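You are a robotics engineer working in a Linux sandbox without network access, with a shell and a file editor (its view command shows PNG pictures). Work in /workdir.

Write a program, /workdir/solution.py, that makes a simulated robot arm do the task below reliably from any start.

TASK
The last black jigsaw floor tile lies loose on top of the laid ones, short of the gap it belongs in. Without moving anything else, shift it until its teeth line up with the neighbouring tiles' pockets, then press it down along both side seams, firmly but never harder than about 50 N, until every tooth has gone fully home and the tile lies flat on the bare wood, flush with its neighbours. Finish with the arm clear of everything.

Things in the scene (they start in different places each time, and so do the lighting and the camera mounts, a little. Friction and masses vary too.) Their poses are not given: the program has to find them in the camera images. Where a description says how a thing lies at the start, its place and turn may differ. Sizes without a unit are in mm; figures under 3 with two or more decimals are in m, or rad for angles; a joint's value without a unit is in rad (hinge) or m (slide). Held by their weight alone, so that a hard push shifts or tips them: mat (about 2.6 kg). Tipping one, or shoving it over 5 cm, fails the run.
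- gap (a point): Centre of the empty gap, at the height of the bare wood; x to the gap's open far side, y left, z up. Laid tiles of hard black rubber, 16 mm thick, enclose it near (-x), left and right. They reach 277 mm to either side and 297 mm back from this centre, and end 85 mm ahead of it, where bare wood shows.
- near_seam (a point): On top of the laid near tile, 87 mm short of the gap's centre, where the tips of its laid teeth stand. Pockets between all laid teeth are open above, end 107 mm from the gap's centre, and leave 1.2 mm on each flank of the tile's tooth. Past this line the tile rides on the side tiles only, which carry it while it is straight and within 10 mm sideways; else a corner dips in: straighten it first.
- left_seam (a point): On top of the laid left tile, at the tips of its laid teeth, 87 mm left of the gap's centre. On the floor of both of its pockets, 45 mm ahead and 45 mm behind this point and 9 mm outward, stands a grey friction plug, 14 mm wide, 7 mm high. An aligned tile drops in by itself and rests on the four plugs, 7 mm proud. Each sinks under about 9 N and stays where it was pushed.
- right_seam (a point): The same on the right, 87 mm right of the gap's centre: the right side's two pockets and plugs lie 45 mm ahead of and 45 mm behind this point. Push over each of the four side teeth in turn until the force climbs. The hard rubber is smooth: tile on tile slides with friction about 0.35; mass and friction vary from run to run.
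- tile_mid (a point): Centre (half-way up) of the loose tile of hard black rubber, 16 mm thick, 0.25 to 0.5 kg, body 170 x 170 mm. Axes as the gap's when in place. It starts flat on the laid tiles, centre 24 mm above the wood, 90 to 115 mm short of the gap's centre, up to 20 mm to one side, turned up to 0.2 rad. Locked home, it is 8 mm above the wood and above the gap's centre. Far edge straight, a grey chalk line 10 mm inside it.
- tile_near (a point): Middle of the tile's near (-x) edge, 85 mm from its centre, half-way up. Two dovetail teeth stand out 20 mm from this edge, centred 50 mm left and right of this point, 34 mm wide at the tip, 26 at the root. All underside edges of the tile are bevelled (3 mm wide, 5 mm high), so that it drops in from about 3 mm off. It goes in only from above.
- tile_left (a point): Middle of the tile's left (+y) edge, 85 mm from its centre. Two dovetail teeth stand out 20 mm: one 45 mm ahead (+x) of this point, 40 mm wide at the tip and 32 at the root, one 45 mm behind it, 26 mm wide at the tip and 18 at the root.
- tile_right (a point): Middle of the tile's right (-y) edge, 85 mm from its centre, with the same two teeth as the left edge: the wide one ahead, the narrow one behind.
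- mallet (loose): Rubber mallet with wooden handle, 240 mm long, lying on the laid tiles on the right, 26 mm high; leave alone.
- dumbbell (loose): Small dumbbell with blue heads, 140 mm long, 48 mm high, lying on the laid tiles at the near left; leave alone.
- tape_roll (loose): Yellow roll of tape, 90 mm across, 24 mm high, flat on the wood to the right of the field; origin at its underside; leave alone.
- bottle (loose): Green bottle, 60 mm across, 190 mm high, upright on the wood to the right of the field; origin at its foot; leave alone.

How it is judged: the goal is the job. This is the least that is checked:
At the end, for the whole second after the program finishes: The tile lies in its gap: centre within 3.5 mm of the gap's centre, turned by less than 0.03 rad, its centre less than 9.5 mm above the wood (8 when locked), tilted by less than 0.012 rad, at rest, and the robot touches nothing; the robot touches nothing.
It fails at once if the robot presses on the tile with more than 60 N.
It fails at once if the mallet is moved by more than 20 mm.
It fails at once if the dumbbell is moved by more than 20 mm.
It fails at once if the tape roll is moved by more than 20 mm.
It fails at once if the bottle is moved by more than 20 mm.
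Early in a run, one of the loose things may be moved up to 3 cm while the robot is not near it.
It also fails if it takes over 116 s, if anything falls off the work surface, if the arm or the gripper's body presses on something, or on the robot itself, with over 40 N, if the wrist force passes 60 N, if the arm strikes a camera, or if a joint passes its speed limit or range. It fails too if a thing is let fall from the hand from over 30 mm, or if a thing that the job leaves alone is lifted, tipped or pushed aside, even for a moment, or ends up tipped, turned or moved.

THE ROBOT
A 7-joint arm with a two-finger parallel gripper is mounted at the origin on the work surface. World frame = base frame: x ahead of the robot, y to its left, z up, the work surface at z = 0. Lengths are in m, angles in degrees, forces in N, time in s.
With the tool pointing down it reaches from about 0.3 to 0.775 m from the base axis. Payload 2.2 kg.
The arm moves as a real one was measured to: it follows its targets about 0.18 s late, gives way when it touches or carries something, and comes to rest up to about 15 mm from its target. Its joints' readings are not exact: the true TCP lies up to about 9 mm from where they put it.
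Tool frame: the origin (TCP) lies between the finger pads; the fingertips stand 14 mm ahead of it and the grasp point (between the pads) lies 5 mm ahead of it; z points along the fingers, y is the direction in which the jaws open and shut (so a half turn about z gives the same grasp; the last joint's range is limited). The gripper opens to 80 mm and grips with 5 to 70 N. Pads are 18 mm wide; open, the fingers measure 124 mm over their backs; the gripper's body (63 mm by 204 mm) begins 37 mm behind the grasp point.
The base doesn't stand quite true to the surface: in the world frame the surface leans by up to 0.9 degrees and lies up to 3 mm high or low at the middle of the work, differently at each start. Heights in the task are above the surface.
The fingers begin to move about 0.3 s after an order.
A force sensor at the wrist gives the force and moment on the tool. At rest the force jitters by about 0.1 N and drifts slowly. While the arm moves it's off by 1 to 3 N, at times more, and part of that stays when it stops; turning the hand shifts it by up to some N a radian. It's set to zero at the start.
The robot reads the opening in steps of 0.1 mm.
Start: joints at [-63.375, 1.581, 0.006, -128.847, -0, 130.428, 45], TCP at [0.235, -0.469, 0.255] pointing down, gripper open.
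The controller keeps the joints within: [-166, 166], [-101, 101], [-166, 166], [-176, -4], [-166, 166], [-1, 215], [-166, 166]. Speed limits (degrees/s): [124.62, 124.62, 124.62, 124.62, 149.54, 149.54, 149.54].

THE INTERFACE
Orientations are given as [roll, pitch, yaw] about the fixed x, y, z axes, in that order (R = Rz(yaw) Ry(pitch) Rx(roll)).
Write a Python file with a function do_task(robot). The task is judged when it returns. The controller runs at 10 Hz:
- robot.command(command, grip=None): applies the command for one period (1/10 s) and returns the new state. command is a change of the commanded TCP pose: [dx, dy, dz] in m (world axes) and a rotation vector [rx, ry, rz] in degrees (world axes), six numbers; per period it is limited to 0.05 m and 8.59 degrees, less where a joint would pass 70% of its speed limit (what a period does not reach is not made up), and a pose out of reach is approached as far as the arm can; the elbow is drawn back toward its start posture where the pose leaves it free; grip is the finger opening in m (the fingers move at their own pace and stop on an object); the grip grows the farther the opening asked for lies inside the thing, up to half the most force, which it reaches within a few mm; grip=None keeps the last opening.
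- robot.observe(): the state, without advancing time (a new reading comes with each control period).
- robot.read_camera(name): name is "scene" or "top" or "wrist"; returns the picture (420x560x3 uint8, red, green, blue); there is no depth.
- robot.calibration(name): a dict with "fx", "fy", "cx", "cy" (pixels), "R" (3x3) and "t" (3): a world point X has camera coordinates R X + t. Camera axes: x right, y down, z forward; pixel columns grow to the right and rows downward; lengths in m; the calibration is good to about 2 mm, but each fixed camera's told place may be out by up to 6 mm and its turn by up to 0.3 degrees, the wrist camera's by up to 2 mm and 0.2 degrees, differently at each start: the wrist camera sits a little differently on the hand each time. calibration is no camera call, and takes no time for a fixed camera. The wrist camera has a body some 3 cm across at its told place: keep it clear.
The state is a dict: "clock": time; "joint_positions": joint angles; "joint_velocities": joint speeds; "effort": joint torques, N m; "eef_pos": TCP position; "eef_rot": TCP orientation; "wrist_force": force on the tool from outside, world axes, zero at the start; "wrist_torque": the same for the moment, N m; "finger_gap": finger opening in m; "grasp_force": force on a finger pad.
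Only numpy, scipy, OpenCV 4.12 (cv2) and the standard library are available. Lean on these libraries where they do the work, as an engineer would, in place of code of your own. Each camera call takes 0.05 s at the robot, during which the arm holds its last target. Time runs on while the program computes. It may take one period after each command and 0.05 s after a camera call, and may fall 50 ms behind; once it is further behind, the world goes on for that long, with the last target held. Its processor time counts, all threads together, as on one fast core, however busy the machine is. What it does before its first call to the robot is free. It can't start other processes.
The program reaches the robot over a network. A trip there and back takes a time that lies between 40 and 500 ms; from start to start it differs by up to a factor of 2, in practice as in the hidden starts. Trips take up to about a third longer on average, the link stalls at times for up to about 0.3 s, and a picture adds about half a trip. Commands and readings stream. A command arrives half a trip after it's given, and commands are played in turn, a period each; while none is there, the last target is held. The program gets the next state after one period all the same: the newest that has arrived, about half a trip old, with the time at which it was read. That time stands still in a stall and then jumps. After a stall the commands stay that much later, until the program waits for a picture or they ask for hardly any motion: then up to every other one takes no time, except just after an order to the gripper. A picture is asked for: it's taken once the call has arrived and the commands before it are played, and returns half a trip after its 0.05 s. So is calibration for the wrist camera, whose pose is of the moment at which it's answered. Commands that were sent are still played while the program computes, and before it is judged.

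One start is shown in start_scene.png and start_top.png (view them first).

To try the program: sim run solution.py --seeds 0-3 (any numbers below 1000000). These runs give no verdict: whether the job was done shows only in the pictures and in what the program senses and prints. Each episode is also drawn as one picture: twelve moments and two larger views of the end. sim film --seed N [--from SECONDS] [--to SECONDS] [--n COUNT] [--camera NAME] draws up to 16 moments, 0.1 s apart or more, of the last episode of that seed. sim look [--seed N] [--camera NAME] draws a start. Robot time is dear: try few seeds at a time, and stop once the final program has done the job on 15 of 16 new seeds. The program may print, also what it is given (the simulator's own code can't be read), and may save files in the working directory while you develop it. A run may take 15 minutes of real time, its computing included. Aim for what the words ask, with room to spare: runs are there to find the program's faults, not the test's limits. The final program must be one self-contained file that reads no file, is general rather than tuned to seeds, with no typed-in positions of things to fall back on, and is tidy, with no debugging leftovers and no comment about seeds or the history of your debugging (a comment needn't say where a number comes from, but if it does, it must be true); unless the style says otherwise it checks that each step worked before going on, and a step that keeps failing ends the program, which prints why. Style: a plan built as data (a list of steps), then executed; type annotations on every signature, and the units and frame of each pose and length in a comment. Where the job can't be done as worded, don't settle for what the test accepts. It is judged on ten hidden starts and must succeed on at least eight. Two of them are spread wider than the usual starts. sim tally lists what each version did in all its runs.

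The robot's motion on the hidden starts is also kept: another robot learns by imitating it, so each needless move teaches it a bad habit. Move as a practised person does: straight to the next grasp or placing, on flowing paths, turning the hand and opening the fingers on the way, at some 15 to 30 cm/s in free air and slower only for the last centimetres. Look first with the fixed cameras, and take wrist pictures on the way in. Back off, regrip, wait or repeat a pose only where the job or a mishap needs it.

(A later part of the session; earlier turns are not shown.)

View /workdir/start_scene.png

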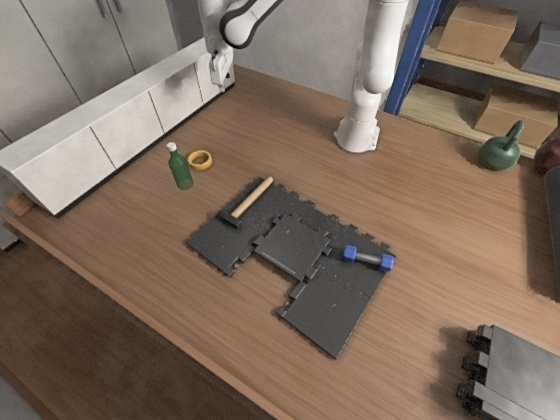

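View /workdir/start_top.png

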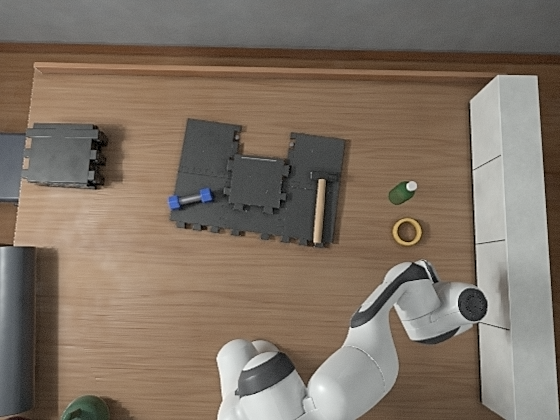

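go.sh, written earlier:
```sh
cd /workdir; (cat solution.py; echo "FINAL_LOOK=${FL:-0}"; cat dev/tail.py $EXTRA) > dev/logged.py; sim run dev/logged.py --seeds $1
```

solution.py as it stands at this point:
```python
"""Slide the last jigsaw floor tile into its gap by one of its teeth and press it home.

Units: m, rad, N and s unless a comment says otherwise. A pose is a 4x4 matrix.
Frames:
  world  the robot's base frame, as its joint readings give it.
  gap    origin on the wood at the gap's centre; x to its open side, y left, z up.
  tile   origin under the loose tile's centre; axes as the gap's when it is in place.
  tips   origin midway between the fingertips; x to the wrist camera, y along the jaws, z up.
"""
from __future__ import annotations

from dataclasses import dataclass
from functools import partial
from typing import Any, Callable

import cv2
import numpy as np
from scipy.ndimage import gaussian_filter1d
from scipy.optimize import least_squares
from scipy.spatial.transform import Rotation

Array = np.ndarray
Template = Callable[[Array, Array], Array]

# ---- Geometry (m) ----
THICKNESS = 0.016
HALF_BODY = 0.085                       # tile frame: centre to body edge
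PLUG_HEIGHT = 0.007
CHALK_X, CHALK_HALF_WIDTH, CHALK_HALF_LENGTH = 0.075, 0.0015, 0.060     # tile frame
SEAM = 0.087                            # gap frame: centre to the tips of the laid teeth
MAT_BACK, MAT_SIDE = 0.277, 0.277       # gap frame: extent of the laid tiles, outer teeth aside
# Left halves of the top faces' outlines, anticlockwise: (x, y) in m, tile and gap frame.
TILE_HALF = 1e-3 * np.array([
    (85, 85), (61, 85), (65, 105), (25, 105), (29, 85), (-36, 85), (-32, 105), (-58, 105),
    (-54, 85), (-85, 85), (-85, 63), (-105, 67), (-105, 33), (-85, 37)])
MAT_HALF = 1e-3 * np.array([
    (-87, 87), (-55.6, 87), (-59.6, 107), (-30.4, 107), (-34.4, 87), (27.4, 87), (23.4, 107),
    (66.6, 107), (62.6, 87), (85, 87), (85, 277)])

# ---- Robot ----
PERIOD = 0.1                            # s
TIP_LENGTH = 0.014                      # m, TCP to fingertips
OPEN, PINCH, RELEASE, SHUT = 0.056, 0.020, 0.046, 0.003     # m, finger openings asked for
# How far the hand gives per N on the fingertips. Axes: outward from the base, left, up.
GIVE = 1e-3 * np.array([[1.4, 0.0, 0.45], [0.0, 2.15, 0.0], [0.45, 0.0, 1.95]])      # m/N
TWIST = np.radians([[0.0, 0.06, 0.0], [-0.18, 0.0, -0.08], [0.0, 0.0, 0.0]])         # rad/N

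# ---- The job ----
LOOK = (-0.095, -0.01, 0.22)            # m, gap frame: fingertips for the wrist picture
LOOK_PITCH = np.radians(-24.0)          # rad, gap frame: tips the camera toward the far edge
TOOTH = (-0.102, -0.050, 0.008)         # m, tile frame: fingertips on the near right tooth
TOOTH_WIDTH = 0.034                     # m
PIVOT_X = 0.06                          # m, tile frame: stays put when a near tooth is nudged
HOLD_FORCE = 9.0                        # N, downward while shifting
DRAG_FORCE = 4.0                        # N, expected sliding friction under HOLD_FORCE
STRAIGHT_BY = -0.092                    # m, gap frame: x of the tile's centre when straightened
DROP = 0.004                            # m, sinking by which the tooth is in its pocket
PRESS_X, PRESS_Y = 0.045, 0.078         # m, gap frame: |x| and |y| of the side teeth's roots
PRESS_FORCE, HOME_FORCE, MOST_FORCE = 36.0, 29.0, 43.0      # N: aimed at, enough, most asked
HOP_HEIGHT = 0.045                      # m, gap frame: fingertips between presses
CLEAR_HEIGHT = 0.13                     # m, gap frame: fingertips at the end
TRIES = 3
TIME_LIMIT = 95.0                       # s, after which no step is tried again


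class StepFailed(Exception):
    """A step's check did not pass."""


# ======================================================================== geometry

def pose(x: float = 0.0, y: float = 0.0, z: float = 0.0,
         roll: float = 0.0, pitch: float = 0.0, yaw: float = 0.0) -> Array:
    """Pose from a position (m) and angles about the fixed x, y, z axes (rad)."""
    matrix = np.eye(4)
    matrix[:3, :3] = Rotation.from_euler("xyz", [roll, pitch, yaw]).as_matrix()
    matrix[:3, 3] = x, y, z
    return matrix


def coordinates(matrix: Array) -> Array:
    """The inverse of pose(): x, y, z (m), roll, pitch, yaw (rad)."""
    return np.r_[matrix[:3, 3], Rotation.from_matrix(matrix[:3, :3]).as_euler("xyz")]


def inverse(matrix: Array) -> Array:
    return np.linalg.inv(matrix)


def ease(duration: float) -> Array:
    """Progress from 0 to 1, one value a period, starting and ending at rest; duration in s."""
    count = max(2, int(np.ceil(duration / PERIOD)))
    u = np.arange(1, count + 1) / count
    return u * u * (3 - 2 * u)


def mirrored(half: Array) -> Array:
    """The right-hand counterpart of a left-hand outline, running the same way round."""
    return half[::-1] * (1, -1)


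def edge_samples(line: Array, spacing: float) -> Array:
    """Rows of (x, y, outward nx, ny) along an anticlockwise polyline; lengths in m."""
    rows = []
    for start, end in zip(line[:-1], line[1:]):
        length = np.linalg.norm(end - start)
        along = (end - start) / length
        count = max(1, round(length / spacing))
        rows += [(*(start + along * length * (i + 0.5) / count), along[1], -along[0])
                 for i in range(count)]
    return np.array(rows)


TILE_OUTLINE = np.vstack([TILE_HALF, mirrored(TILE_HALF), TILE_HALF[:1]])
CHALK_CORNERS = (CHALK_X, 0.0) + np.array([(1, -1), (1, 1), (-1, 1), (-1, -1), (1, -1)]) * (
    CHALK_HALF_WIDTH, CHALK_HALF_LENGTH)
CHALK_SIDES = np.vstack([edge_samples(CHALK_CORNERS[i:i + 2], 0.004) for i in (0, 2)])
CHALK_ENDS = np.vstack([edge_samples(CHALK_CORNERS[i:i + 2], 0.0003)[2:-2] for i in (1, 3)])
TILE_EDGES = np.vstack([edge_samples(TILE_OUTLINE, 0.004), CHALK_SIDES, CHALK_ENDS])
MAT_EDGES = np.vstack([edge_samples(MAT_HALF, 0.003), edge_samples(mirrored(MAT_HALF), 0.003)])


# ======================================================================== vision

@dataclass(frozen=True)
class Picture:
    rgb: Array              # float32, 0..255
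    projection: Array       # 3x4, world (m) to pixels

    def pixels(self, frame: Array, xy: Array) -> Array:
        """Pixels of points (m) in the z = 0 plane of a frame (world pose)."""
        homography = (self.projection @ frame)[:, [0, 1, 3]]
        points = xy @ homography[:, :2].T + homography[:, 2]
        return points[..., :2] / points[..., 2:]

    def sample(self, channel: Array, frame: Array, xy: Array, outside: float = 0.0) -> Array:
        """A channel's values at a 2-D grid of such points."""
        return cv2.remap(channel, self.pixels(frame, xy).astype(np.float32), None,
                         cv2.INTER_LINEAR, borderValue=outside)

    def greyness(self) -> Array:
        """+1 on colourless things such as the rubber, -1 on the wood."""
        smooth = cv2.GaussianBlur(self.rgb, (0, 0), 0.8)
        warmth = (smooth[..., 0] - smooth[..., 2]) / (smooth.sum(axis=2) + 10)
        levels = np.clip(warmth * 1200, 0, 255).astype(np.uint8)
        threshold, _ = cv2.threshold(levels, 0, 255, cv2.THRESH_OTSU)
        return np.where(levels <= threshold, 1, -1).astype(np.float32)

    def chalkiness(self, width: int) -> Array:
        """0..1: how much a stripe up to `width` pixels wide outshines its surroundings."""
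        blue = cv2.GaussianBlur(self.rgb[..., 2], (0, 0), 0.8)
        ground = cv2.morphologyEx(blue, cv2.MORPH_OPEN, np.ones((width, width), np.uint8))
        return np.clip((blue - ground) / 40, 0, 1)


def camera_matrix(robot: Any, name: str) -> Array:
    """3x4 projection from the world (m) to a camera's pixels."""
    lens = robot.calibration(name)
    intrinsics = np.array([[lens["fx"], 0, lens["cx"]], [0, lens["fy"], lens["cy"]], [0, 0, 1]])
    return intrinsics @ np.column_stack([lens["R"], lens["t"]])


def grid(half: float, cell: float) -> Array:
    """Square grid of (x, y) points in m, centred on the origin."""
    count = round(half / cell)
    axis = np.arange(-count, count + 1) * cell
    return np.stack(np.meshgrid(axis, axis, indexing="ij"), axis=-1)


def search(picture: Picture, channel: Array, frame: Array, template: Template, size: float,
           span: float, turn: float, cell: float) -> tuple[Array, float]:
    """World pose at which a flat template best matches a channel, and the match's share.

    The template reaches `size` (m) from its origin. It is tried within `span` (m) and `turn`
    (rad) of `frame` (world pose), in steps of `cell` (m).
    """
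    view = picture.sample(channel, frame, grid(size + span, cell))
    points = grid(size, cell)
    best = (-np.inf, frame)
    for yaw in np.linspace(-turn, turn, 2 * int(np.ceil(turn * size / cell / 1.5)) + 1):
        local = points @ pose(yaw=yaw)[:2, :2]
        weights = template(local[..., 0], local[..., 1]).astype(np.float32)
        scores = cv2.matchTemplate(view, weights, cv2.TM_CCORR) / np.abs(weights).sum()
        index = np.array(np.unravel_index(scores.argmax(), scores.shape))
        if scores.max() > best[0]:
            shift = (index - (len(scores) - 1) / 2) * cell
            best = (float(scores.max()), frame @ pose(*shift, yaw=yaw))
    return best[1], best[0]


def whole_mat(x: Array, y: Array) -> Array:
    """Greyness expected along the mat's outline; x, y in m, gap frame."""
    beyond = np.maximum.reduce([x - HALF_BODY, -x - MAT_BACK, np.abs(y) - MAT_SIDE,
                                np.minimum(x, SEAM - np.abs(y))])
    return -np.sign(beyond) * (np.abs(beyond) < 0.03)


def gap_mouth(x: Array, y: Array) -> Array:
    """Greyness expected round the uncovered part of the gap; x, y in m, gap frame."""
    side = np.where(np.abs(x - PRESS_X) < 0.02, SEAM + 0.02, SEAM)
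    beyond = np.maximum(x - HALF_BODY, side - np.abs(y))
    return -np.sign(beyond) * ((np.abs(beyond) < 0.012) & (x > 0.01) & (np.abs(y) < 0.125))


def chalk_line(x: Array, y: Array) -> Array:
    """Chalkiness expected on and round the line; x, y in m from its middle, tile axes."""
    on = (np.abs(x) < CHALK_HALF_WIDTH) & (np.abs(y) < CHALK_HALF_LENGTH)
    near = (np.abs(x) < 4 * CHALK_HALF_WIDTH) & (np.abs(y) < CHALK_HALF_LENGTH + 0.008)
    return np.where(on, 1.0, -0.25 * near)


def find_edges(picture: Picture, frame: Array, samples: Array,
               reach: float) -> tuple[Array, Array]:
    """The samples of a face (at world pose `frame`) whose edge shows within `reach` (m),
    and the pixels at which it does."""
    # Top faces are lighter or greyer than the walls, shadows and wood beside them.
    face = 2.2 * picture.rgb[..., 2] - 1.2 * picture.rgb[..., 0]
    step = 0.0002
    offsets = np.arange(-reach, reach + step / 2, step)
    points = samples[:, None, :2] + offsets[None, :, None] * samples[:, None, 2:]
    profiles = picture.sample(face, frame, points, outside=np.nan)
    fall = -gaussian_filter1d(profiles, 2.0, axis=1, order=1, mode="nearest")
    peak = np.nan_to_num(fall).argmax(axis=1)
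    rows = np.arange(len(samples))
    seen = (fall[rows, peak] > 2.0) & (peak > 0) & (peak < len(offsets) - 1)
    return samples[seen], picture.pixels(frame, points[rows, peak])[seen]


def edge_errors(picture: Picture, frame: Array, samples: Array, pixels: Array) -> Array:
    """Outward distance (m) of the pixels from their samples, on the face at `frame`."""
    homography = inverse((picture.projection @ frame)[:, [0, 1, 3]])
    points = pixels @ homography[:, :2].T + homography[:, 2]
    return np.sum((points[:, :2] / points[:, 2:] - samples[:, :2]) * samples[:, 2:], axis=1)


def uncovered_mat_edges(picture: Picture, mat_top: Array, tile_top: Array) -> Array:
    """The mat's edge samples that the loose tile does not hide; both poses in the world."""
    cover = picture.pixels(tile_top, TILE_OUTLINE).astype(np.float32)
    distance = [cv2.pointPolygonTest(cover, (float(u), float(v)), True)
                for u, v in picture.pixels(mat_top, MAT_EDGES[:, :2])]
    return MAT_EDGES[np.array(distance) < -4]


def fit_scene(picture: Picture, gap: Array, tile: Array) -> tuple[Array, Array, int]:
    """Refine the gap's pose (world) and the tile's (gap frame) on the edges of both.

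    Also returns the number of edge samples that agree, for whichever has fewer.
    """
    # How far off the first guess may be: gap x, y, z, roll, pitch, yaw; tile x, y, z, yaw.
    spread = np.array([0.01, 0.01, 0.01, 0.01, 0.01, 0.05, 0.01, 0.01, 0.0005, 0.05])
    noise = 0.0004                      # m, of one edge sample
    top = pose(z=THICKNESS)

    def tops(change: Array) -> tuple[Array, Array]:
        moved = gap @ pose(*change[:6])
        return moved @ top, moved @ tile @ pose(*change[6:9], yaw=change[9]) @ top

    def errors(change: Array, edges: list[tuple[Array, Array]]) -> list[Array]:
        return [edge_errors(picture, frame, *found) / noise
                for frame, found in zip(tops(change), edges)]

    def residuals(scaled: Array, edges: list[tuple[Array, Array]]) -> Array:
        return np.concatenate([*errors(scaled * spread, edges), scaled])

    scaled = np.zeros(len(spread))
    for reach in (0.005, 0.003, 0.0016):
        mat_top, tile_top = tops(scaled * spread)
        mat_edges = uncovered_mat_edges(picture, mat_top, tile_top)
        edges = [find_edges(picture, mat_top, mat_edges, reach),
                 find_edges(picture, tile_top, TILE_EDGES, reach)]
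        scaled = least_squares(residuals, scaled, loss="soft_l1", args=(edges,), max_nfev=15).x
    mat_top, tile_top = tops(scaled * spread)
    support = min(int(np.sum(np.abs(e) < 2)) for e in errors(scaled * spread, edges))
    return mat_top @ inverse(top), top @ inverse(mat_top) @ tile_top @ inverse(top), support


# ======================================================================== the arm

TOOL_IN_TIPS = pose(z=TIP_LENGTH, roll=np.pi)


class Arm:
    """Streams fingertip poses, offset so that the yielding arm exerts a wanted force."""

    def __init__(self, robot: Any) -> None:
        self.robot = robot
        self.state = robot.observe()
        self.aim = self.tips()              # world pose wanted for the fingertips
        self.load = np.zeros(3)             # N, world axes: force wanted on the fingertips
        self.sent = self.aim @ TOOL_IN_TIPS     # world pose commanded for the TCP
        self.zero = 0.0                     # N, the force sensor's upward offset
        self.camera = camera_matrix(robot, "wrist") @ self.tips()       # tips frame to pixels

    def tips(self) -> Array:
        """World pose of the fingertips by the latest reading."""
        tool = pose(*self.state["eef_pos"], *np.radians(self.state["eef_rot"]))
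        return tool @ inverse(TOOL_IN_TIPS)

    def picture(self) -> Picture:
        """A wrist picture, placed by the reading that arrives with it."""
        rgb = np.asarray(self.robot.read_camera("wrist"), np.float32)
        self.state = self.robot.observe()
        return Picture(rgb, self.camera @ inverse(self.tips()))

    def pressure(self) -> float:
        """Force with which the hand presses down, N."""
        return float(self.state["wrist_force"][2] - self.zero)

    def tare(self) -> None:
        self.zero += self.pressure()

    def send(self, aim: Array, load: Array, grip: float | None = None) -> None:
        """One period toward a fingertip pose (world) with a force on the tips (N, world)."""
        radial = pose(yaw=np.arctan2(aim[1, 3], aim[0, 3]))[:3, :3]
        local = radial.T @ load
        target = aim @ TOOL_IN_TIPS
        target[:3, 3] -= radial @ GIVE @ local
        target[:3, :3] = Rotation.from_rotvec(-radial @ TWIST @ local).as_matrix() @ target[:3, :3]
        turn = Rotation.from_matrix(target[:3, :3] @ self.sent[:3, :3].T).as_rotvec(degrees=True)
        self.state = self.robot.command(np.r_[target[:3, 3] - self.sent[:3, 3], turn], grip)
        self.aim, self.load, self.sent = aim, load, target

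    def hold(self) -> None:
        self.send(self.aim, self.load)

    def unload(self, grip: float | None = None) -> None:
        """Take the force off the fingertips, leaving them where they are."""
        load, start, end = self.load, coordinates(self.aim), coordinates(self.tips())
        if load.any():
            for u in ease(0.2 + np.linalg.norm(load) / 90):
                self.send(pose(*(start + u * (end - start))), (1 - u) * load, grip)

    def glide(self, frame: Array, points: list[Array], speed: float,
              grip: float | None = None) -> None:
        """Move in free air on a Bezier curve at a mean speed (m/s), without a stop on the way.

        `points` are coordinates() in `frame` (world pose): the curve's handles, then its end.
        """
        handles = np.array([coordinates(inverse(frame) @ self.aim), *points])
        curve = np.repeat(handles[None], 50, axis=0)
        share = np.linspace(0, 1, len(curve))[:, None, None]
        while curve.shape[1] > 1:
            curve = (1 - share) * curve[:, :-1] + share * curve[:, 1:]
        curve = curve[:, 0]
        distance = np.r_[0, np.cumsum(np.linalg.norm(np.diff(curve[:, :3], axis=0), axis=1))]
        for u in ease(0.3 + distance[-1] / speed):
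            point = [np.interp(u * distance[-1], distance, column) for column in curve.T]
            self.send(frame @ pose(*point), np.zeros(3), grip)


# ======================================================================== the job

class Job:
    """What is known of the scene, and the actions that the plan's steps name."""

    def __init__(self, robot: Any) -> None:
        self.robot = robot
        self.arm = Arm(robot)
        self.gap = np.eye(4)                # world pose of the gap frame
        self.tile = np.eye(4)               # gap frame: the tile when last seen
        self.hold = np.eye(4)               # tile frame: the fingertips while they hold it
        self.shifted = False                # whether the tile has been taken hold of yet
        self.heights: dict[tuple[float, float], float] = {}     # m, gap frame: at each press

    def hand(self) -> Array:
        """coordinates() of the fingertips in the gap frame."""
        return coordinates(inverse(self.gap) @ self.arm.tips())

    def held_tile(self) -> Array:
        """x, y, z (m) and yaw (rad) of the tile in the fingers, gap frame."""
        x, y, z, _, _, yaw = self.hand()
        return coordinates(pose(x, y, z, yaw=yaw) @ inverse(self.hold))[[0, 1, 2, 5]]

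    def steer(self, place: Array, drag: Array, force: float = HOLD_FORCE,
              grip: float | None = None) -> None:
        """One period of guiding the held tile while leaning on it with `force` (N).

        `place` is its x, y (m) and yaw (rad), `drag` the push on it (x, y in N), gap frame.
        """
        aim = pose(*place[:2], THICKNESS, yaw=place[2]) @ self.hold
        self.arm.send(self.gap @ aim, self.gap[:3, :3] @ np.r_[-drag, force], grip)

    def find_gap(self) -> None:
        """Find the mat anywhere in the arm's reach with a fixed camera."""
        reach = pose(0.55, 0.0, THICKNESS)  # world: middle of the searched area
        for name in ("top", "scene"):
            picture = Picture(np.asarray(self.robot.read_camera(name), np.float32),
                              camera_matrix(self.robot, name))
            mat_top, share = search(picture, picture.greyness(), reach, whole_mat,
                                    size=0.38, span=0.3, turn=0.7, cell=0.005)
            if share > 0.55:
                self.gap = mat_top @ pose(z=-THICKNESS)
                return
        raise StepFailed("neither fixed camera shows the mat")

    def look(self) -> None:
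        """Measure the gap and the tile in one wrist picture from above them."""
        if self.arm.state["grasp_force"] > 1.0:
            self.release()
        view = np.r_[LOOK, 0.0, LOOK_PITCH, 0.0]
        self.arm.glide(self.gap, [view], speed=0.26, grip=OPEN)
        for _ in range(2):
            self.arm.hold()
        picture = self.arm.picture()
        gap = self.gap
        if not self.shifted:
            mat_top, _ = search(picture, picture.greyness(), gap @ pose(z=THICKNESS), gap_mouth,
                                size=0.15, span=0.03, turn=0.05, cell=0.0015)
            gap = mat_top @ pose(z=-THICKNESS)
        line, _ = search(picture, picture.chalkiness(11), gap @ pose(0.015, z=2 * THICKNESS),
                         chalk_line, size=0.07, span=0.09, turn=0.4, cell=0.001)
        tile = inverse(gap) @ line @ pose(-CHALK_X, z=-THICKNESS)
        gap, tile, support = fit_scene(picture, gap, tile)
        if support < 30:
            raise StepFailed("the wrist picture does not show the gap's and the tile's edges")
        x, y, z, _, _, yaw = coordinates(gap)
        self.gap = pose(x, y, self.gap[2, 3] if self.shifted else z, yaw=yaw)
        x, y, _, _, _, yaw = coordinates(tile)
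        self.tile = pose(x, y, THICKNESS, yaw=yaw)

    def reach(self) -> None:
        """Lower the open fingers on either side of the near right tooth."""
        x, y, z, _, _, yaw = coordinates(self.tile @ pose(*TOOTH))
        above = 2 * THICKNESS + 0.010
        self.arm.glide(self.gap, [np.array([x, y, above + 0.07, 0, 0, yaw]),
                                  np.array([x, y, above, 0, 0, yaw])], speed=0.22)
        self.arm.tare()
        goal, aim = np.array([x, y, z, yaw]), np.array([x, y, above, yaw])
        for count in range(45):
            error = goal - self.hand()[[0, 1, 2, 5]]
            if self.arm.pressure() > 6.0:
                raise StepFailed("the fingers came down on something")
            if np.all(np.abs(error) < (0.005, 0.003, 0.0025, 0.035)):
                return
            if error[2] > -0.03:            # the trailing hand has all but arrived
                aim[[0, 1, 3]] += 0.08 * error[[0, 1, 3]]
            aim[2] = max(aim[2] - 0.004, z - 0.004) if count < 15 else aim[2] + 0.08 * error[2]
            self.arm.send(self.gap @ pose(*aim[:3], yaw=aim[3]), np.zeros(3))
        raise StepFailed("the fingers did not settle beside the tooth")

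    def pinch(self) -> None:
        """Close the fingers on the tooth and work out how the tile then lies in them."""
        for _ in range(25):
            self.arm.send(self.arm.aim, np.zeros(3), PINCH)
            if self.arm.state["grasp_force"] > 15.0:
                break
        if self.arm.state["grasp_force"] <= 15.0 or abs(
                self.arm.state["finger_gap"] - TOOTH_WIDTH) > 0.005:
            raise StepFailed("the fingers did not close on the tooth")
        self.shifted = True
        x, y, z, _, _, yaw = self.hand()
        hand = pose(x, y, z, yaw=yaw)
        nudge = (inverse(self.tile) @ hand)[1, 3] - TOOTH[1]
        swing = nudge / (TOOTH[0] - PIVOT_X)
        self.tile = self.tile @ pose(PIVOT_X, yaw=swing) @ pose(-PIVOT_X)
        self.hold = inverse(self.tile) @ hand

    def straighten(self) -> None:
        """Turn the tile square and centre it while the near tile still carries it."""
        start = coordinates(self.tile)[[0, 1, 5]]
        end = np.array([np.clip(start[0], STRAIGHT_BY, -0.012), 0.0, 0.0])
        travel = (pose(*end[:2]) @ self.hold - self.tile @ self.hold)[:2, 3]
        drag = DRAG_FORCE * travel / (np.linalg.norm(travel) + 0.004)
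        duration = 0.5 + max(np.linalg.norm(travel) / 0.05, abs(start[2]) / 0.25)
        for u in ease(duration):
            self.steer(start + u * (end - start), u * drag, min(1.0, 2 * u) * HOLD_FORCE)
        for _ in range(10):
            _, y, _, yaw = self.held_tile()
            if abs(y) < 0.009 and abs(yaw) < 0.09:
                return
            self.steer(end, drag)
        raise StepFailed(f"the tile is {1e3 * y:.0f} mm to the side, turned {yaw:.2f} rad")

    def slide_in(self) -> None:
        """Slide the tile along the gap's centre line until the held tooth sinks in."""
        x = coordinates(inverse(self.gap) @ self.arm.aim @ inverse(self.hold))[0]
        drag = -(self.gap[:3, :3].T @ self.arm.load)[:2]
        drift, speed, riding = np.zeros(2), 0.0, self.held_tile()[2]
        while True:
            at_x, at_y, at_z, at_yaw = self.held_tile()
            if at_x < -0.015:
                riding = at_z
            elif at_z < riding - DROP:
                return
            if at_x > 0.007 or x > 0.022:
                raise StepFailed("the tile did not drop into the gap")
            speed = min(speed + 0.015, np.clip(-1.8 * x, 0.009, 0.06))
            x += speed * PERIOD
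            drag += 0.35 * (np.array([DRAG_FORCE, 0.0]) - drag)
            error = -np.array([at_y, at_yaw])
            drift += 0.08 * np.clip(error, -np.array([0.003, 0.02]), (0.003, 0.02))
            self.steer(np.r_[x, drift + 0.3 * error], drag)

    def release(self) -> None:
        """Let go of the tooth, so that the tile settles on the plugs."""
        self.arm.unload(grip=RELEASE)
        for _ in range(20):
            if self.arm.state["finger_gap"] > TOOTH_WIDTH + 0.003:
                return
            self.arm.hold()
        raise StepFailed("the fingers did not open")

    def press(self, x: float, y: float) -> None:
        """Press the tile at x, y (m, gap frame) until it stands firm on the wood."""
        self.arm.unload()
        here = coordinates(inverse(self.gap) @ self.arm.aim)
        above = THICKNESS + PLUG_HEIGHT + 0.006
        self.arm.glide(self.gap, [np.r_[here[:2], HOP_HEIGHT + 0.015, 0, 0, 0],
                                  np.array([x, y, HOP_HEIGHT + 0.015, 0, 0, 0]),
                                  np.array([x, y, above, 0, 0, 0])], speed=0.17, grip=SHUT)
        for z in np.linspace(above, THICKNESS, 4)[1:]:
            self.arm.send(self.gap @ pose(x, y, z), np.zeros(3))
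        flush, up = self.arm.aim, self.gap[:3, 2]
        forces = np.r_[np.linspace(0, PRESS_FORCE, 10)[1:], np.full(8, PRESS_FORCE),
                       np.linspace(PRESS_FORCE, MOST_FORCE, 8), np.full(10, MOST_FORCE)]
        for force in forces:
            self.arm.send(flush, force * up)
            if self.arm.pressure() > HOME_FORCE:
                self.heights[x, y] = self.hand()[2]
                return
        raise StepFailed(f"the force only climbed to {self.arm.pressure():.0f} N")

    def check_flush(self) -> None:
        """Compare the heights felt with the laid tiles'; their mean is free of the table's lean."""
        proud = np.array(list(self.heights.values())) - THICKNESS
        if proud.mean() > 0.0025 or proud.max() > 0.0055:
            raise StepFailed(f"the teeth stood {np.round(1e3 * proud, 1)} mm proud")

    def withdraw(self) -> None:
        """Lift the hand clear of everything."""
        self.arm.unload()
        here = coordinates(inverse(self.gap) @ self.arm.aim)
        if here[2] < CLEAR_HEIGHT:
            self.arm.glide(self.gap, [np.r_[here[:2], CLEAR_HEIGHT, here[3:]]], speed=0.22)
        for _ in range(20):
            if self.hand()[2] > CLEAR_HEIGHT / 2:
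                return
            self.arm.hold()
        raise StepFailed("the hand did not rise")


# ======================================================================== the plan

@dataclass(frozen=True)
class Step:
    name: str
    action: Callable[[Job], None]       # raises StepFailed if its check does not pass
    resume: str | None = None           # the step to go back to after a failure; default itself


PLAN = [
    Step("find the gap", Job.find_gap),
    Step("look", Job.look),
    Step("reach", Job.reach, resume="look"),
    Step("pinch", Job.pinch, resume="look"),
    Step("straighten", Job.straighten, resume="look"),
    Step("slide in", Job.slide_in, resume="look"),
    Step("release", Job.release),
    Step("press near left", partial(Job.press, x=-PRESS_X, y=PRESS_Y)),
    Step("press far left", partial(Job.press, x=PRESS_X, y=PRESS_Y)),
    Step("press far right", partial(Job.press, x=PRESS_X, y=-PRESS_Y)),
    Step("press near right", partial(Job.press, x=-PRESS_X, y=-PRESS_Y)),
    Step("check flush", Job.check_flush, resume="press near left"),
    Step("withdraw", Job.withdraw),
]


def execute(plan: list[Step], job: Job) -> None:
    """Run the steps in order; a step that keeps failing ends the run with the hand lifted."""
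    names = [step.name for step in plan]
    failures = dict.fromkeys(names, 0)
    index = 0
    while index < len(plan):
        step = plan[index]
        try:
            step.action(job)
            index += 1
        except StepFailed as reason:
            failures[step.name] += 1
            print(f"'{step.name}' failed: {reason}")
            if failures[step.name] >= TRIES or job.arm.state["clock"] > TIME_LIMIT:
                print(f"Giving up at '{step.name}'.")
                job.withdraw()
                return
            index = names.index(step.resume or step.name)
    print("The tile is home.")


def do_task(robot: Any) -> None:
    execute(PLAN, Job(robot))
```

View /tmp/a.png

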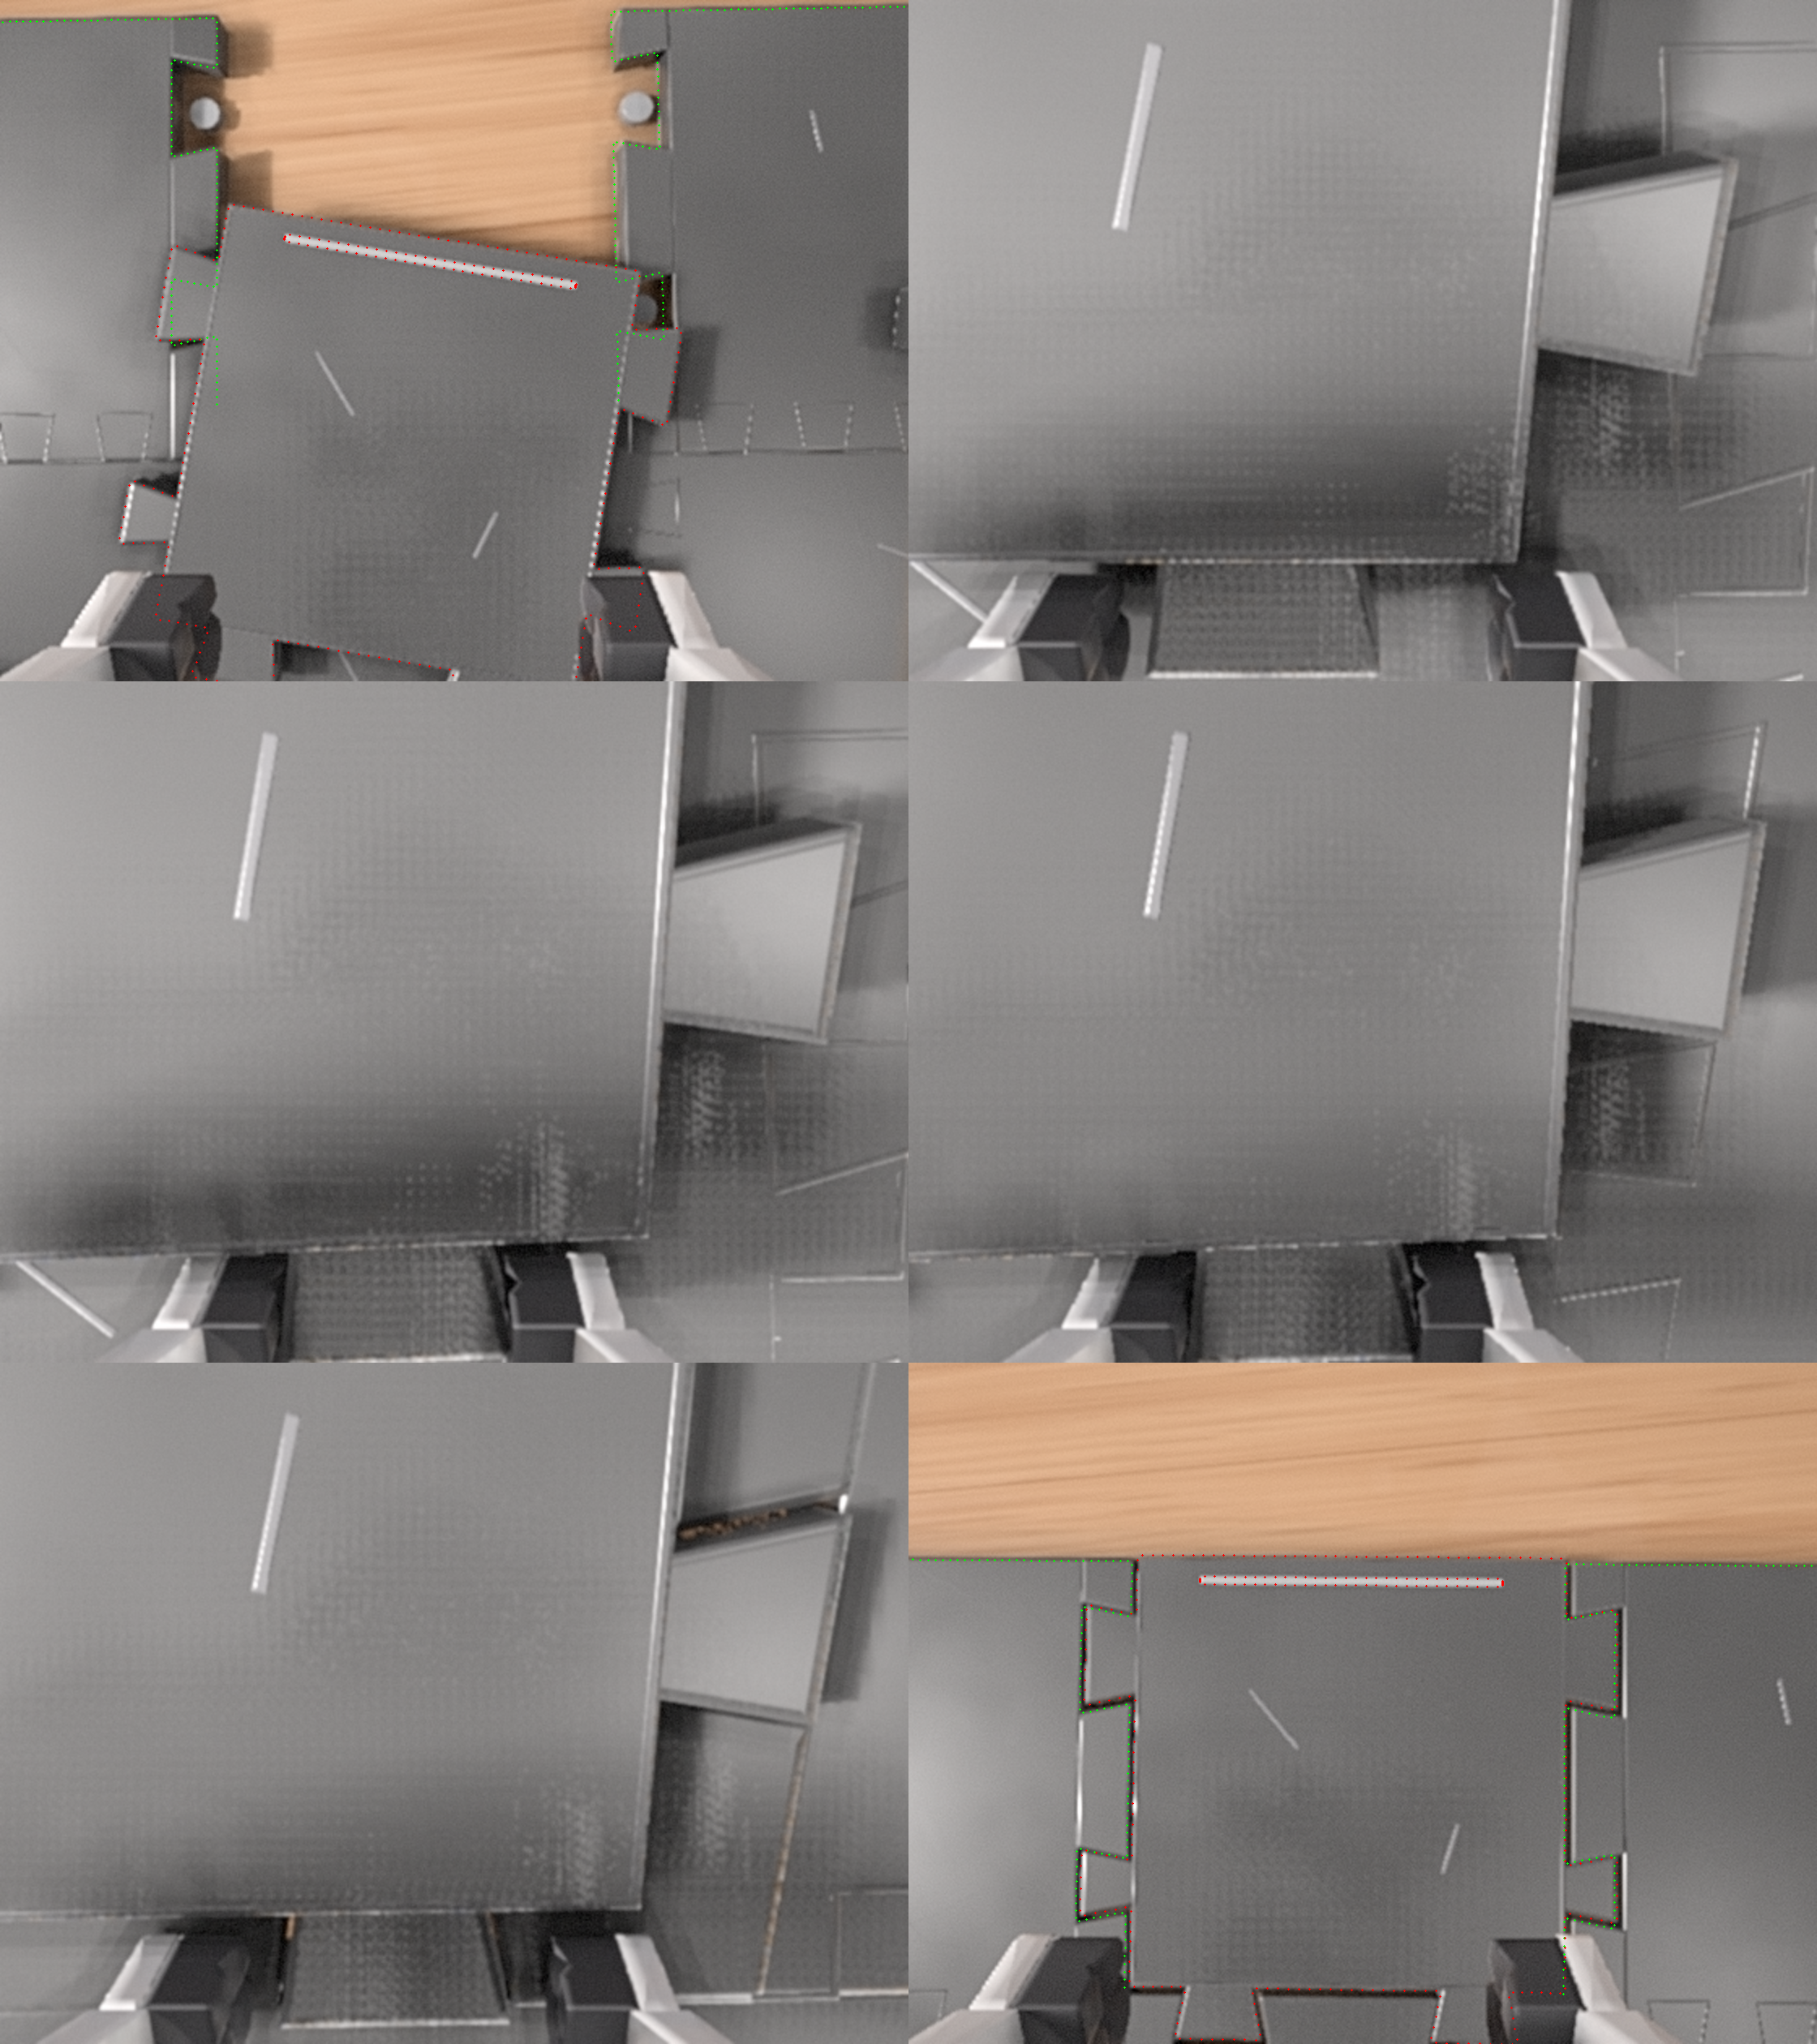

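```bash
cd /workdir; python3 - <<'E'
s=open('solution.py').read()
def rep(a,b):
    global s
    assert s.count(a)==1,a
    s=s.replace(a,b)
def between(a,b,new):
    global s
    i=s.index(a);j=s.index(b,i);s=s[:i]+new+s[j:]
between('def ease(','def mirrored','''def ease(cruise: float, ramp: float) -> Array:
    """Progress from 0 to 1, one value a period, starting and ending at rest.

    `cruise` (s) is the time it would take at full speed; the soft ends add about `ramp` (s).
    """
    speed = np.convolve(np.ones(max(1, int(np.ceil(cruise / PERIOD)))),
                        np.hanning(round(ramp / PERIOD) + 3)[1:-1])
    return np.cumsum(speed) / speed.sum()


''')
rep('ease(0.2 + np.linalg.norm(load) / 90)','ease(np.linalg.norm(load) / 100, 0.1)')
rep('ease(0.3 + distance[-1] / speed)','ease(distance[-1] / speed, min(0.7, 0.2 + 2 * distance[-1]))')
rep('at a mean speed (m/s)','at a speed (m/s)')
rep('''        duration = 0.5 + max(np.linalg.norm(travel) / 0.05, abs(start[2]) / 0.25)
        for u in ease(duration):''','''        for u in ease(max(np.linalg.norm(travel) / 0.05, abs(start[2]) / 0.25, 0.3), 0.4):''')
rep('speed=0.26','speed=0.3')
open('solution.py','w').write(s)
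E
cat > dev/x_collect.py <<'E'
def _close(j):
    x,y,_,_,_,yaw=coordinates(j.tile@pose(*TOOTH))
    j.arm.glide(j.gap,[np.array([x,y,.13,0,0,yaw]),np.array([x,y,.055,0,0,yaw])],speed=.28)
    for _ in range(3): j.arm.hold()
    j.arm.picture();a=j.hand()
    for _ in range(4): j.arm.hold()
    print(' still moved',(j.hand()-a)[:3]*1e3)
PLAN=PLAN[:2]+[Step('close',_close)]
E
EXTRA=dev/x_collect.py bash dev/go.sh 0-11 | grep -E "seed.*ran|fit|still|key|fail"
```

```text
seed 0: ran (8.24 s, 0.28 s of it while the program computed)
     fit [693.9 -53.8   9.9  -1.1  -0.6  -5.5] [-94.1  16.5  16.3   0.    0.    5.2] 136 moved [-4.6 -0.2  9.9 -1.1 -0.6 -0.3]
     still moved [-0.  -0.3 -0.1]
    key 6242
seed 1: ran (8.67 s, 0.29 s of it while the program computed)
     fit [649.5 -49.1   5.7  -1.    0.2   7.4] [-106.8   -3.    15.3    0.     0.    -2.1] 139 moved [-1.4  0.1  5.7 -1.   0.2 -0.3]
     still moved [-0. -0.  0.]
    key 63681
seed 2: ran (8.85 s, 0.27 s of it while the program computed)
     fit [671.7 -46.2   6.   -0.9  -0.4  -4.9] [-99.    8.3  15.9   0.    0.  -10.1] 159 moved [-3.7  0.1  6.  -0.9 -0.4 -0. ]
     still moved [ 0.  -0.2 -0. ]
    key 11717
seed 3: ran (8.25 s, 0.32 s of it while the program computed)
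     fit [691.1  24.3   8.7  -1.6  -1.2   2.1] [-112.    -3.1   15.     0.     0.    -7.7] 139 moved [-2.4 -1.7  8.7 -1.6 -1.2  0.7]
     still moved [-0.  -0.3 -0.1]
    key 58501
seed 4: ran (8.7 s, 0.29 s of it while the program computed)
     fit [668.6  35.    0.2  -1.3  -0.5  -4.9] [-101.9   -7.8   22.4    0.     0.    -7.4] 111 moved [ 2.6  2.7  0.2 -1.3 -0.5 -1.5]
     still moved [ 0.  -0.2 -0.1]
    key 131
seed 5: ran (8.57 s, 0.28 s of it while the program computed)
     fit [706.  -94.7   6.1  -1.   -0.3  -1.8] [-113.2   -4.9   15.1    0.     0.   -10.4] 154 moved [-2.2 -1.1  6.1 -1.  -0.3  0.8]
     still moved [-0.  -0.2 -0. ]
    key 82198
seed 6: ran (8.12 s, 0.32 s of it while the program computed)
     fit [666.9 -63.4   9.7  -1.1  -0.6  -0.6] [-89.7   5.7  15.7   0.    0.   -3.9] 102 moved [-1.5 -1.3  9.7 -1.1 -0.6  0.2]
     still moved [-0.  -0.2 -0. ]
    key 12576
seed 7: ran (8.57 s, 0.3 s of it while the program computed)
     fit [648.4 -22.6   9.8  -0.8  -0.5  -2.6] [-107.3   15.    15.     0.     0.     7.2] 131 moved [-1.9 -0.6  9.8 -0.8 -0.5 -0.6]
     still moved [-0.  -0.2 -0. ]
    key 41877
seed 8: ran (8.23 s, 0.28 s of it while the program computed)
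     fit [616.2  78.    0.3  -1.3  -0.1   5. ] [-94.6  -6.2  20.4   0.    0.   -3. ] 109 moved [ 1.2  1.3  0.3 -1.3 -0.1 -0.5]
     still moved [-0.  -0.2 -0. ]
    key 48010
seed 9: ran (8.27 s, 0.3 s of it while the program computed)
     fit [670.   77.1   5.1  -1.2   0.7   4.8] [-95.7  16.5  13.    0.    0.    9.5] 187 moved [-1.6  0.8  5.1 -1.2  0.7 -0.3]
     still moved [ 0.  -0.4 -0.1]
    key 67558
seed 10: ran (8.31 s, 0.28 s of it while the program computed)
     fit [686.9 -69.5  -1.2  -0.6   0.3  -3.6] [-104.3  -16.6   21.8    0.     0.     7.7] 122 moved [ 1.8  2.4 -1.2 -0.6  0.3 -0.6]
     still moved [-0.1 -0.3 -0. ]
    key 83010
seed 11: ran (7.91 s, 0.3 s of it while the program computed)
     fit [625.2 -56.7   2.9  -1.8  -0.5  -5.3] [-110.7   17.1   15.3    0.     0.    -8.6] 139 moved [ 0.3  0.1  2.9 -1.8 -0.5 -0. ]
     still moved [-0.  -0.2 -0. ]
    key 5998
```

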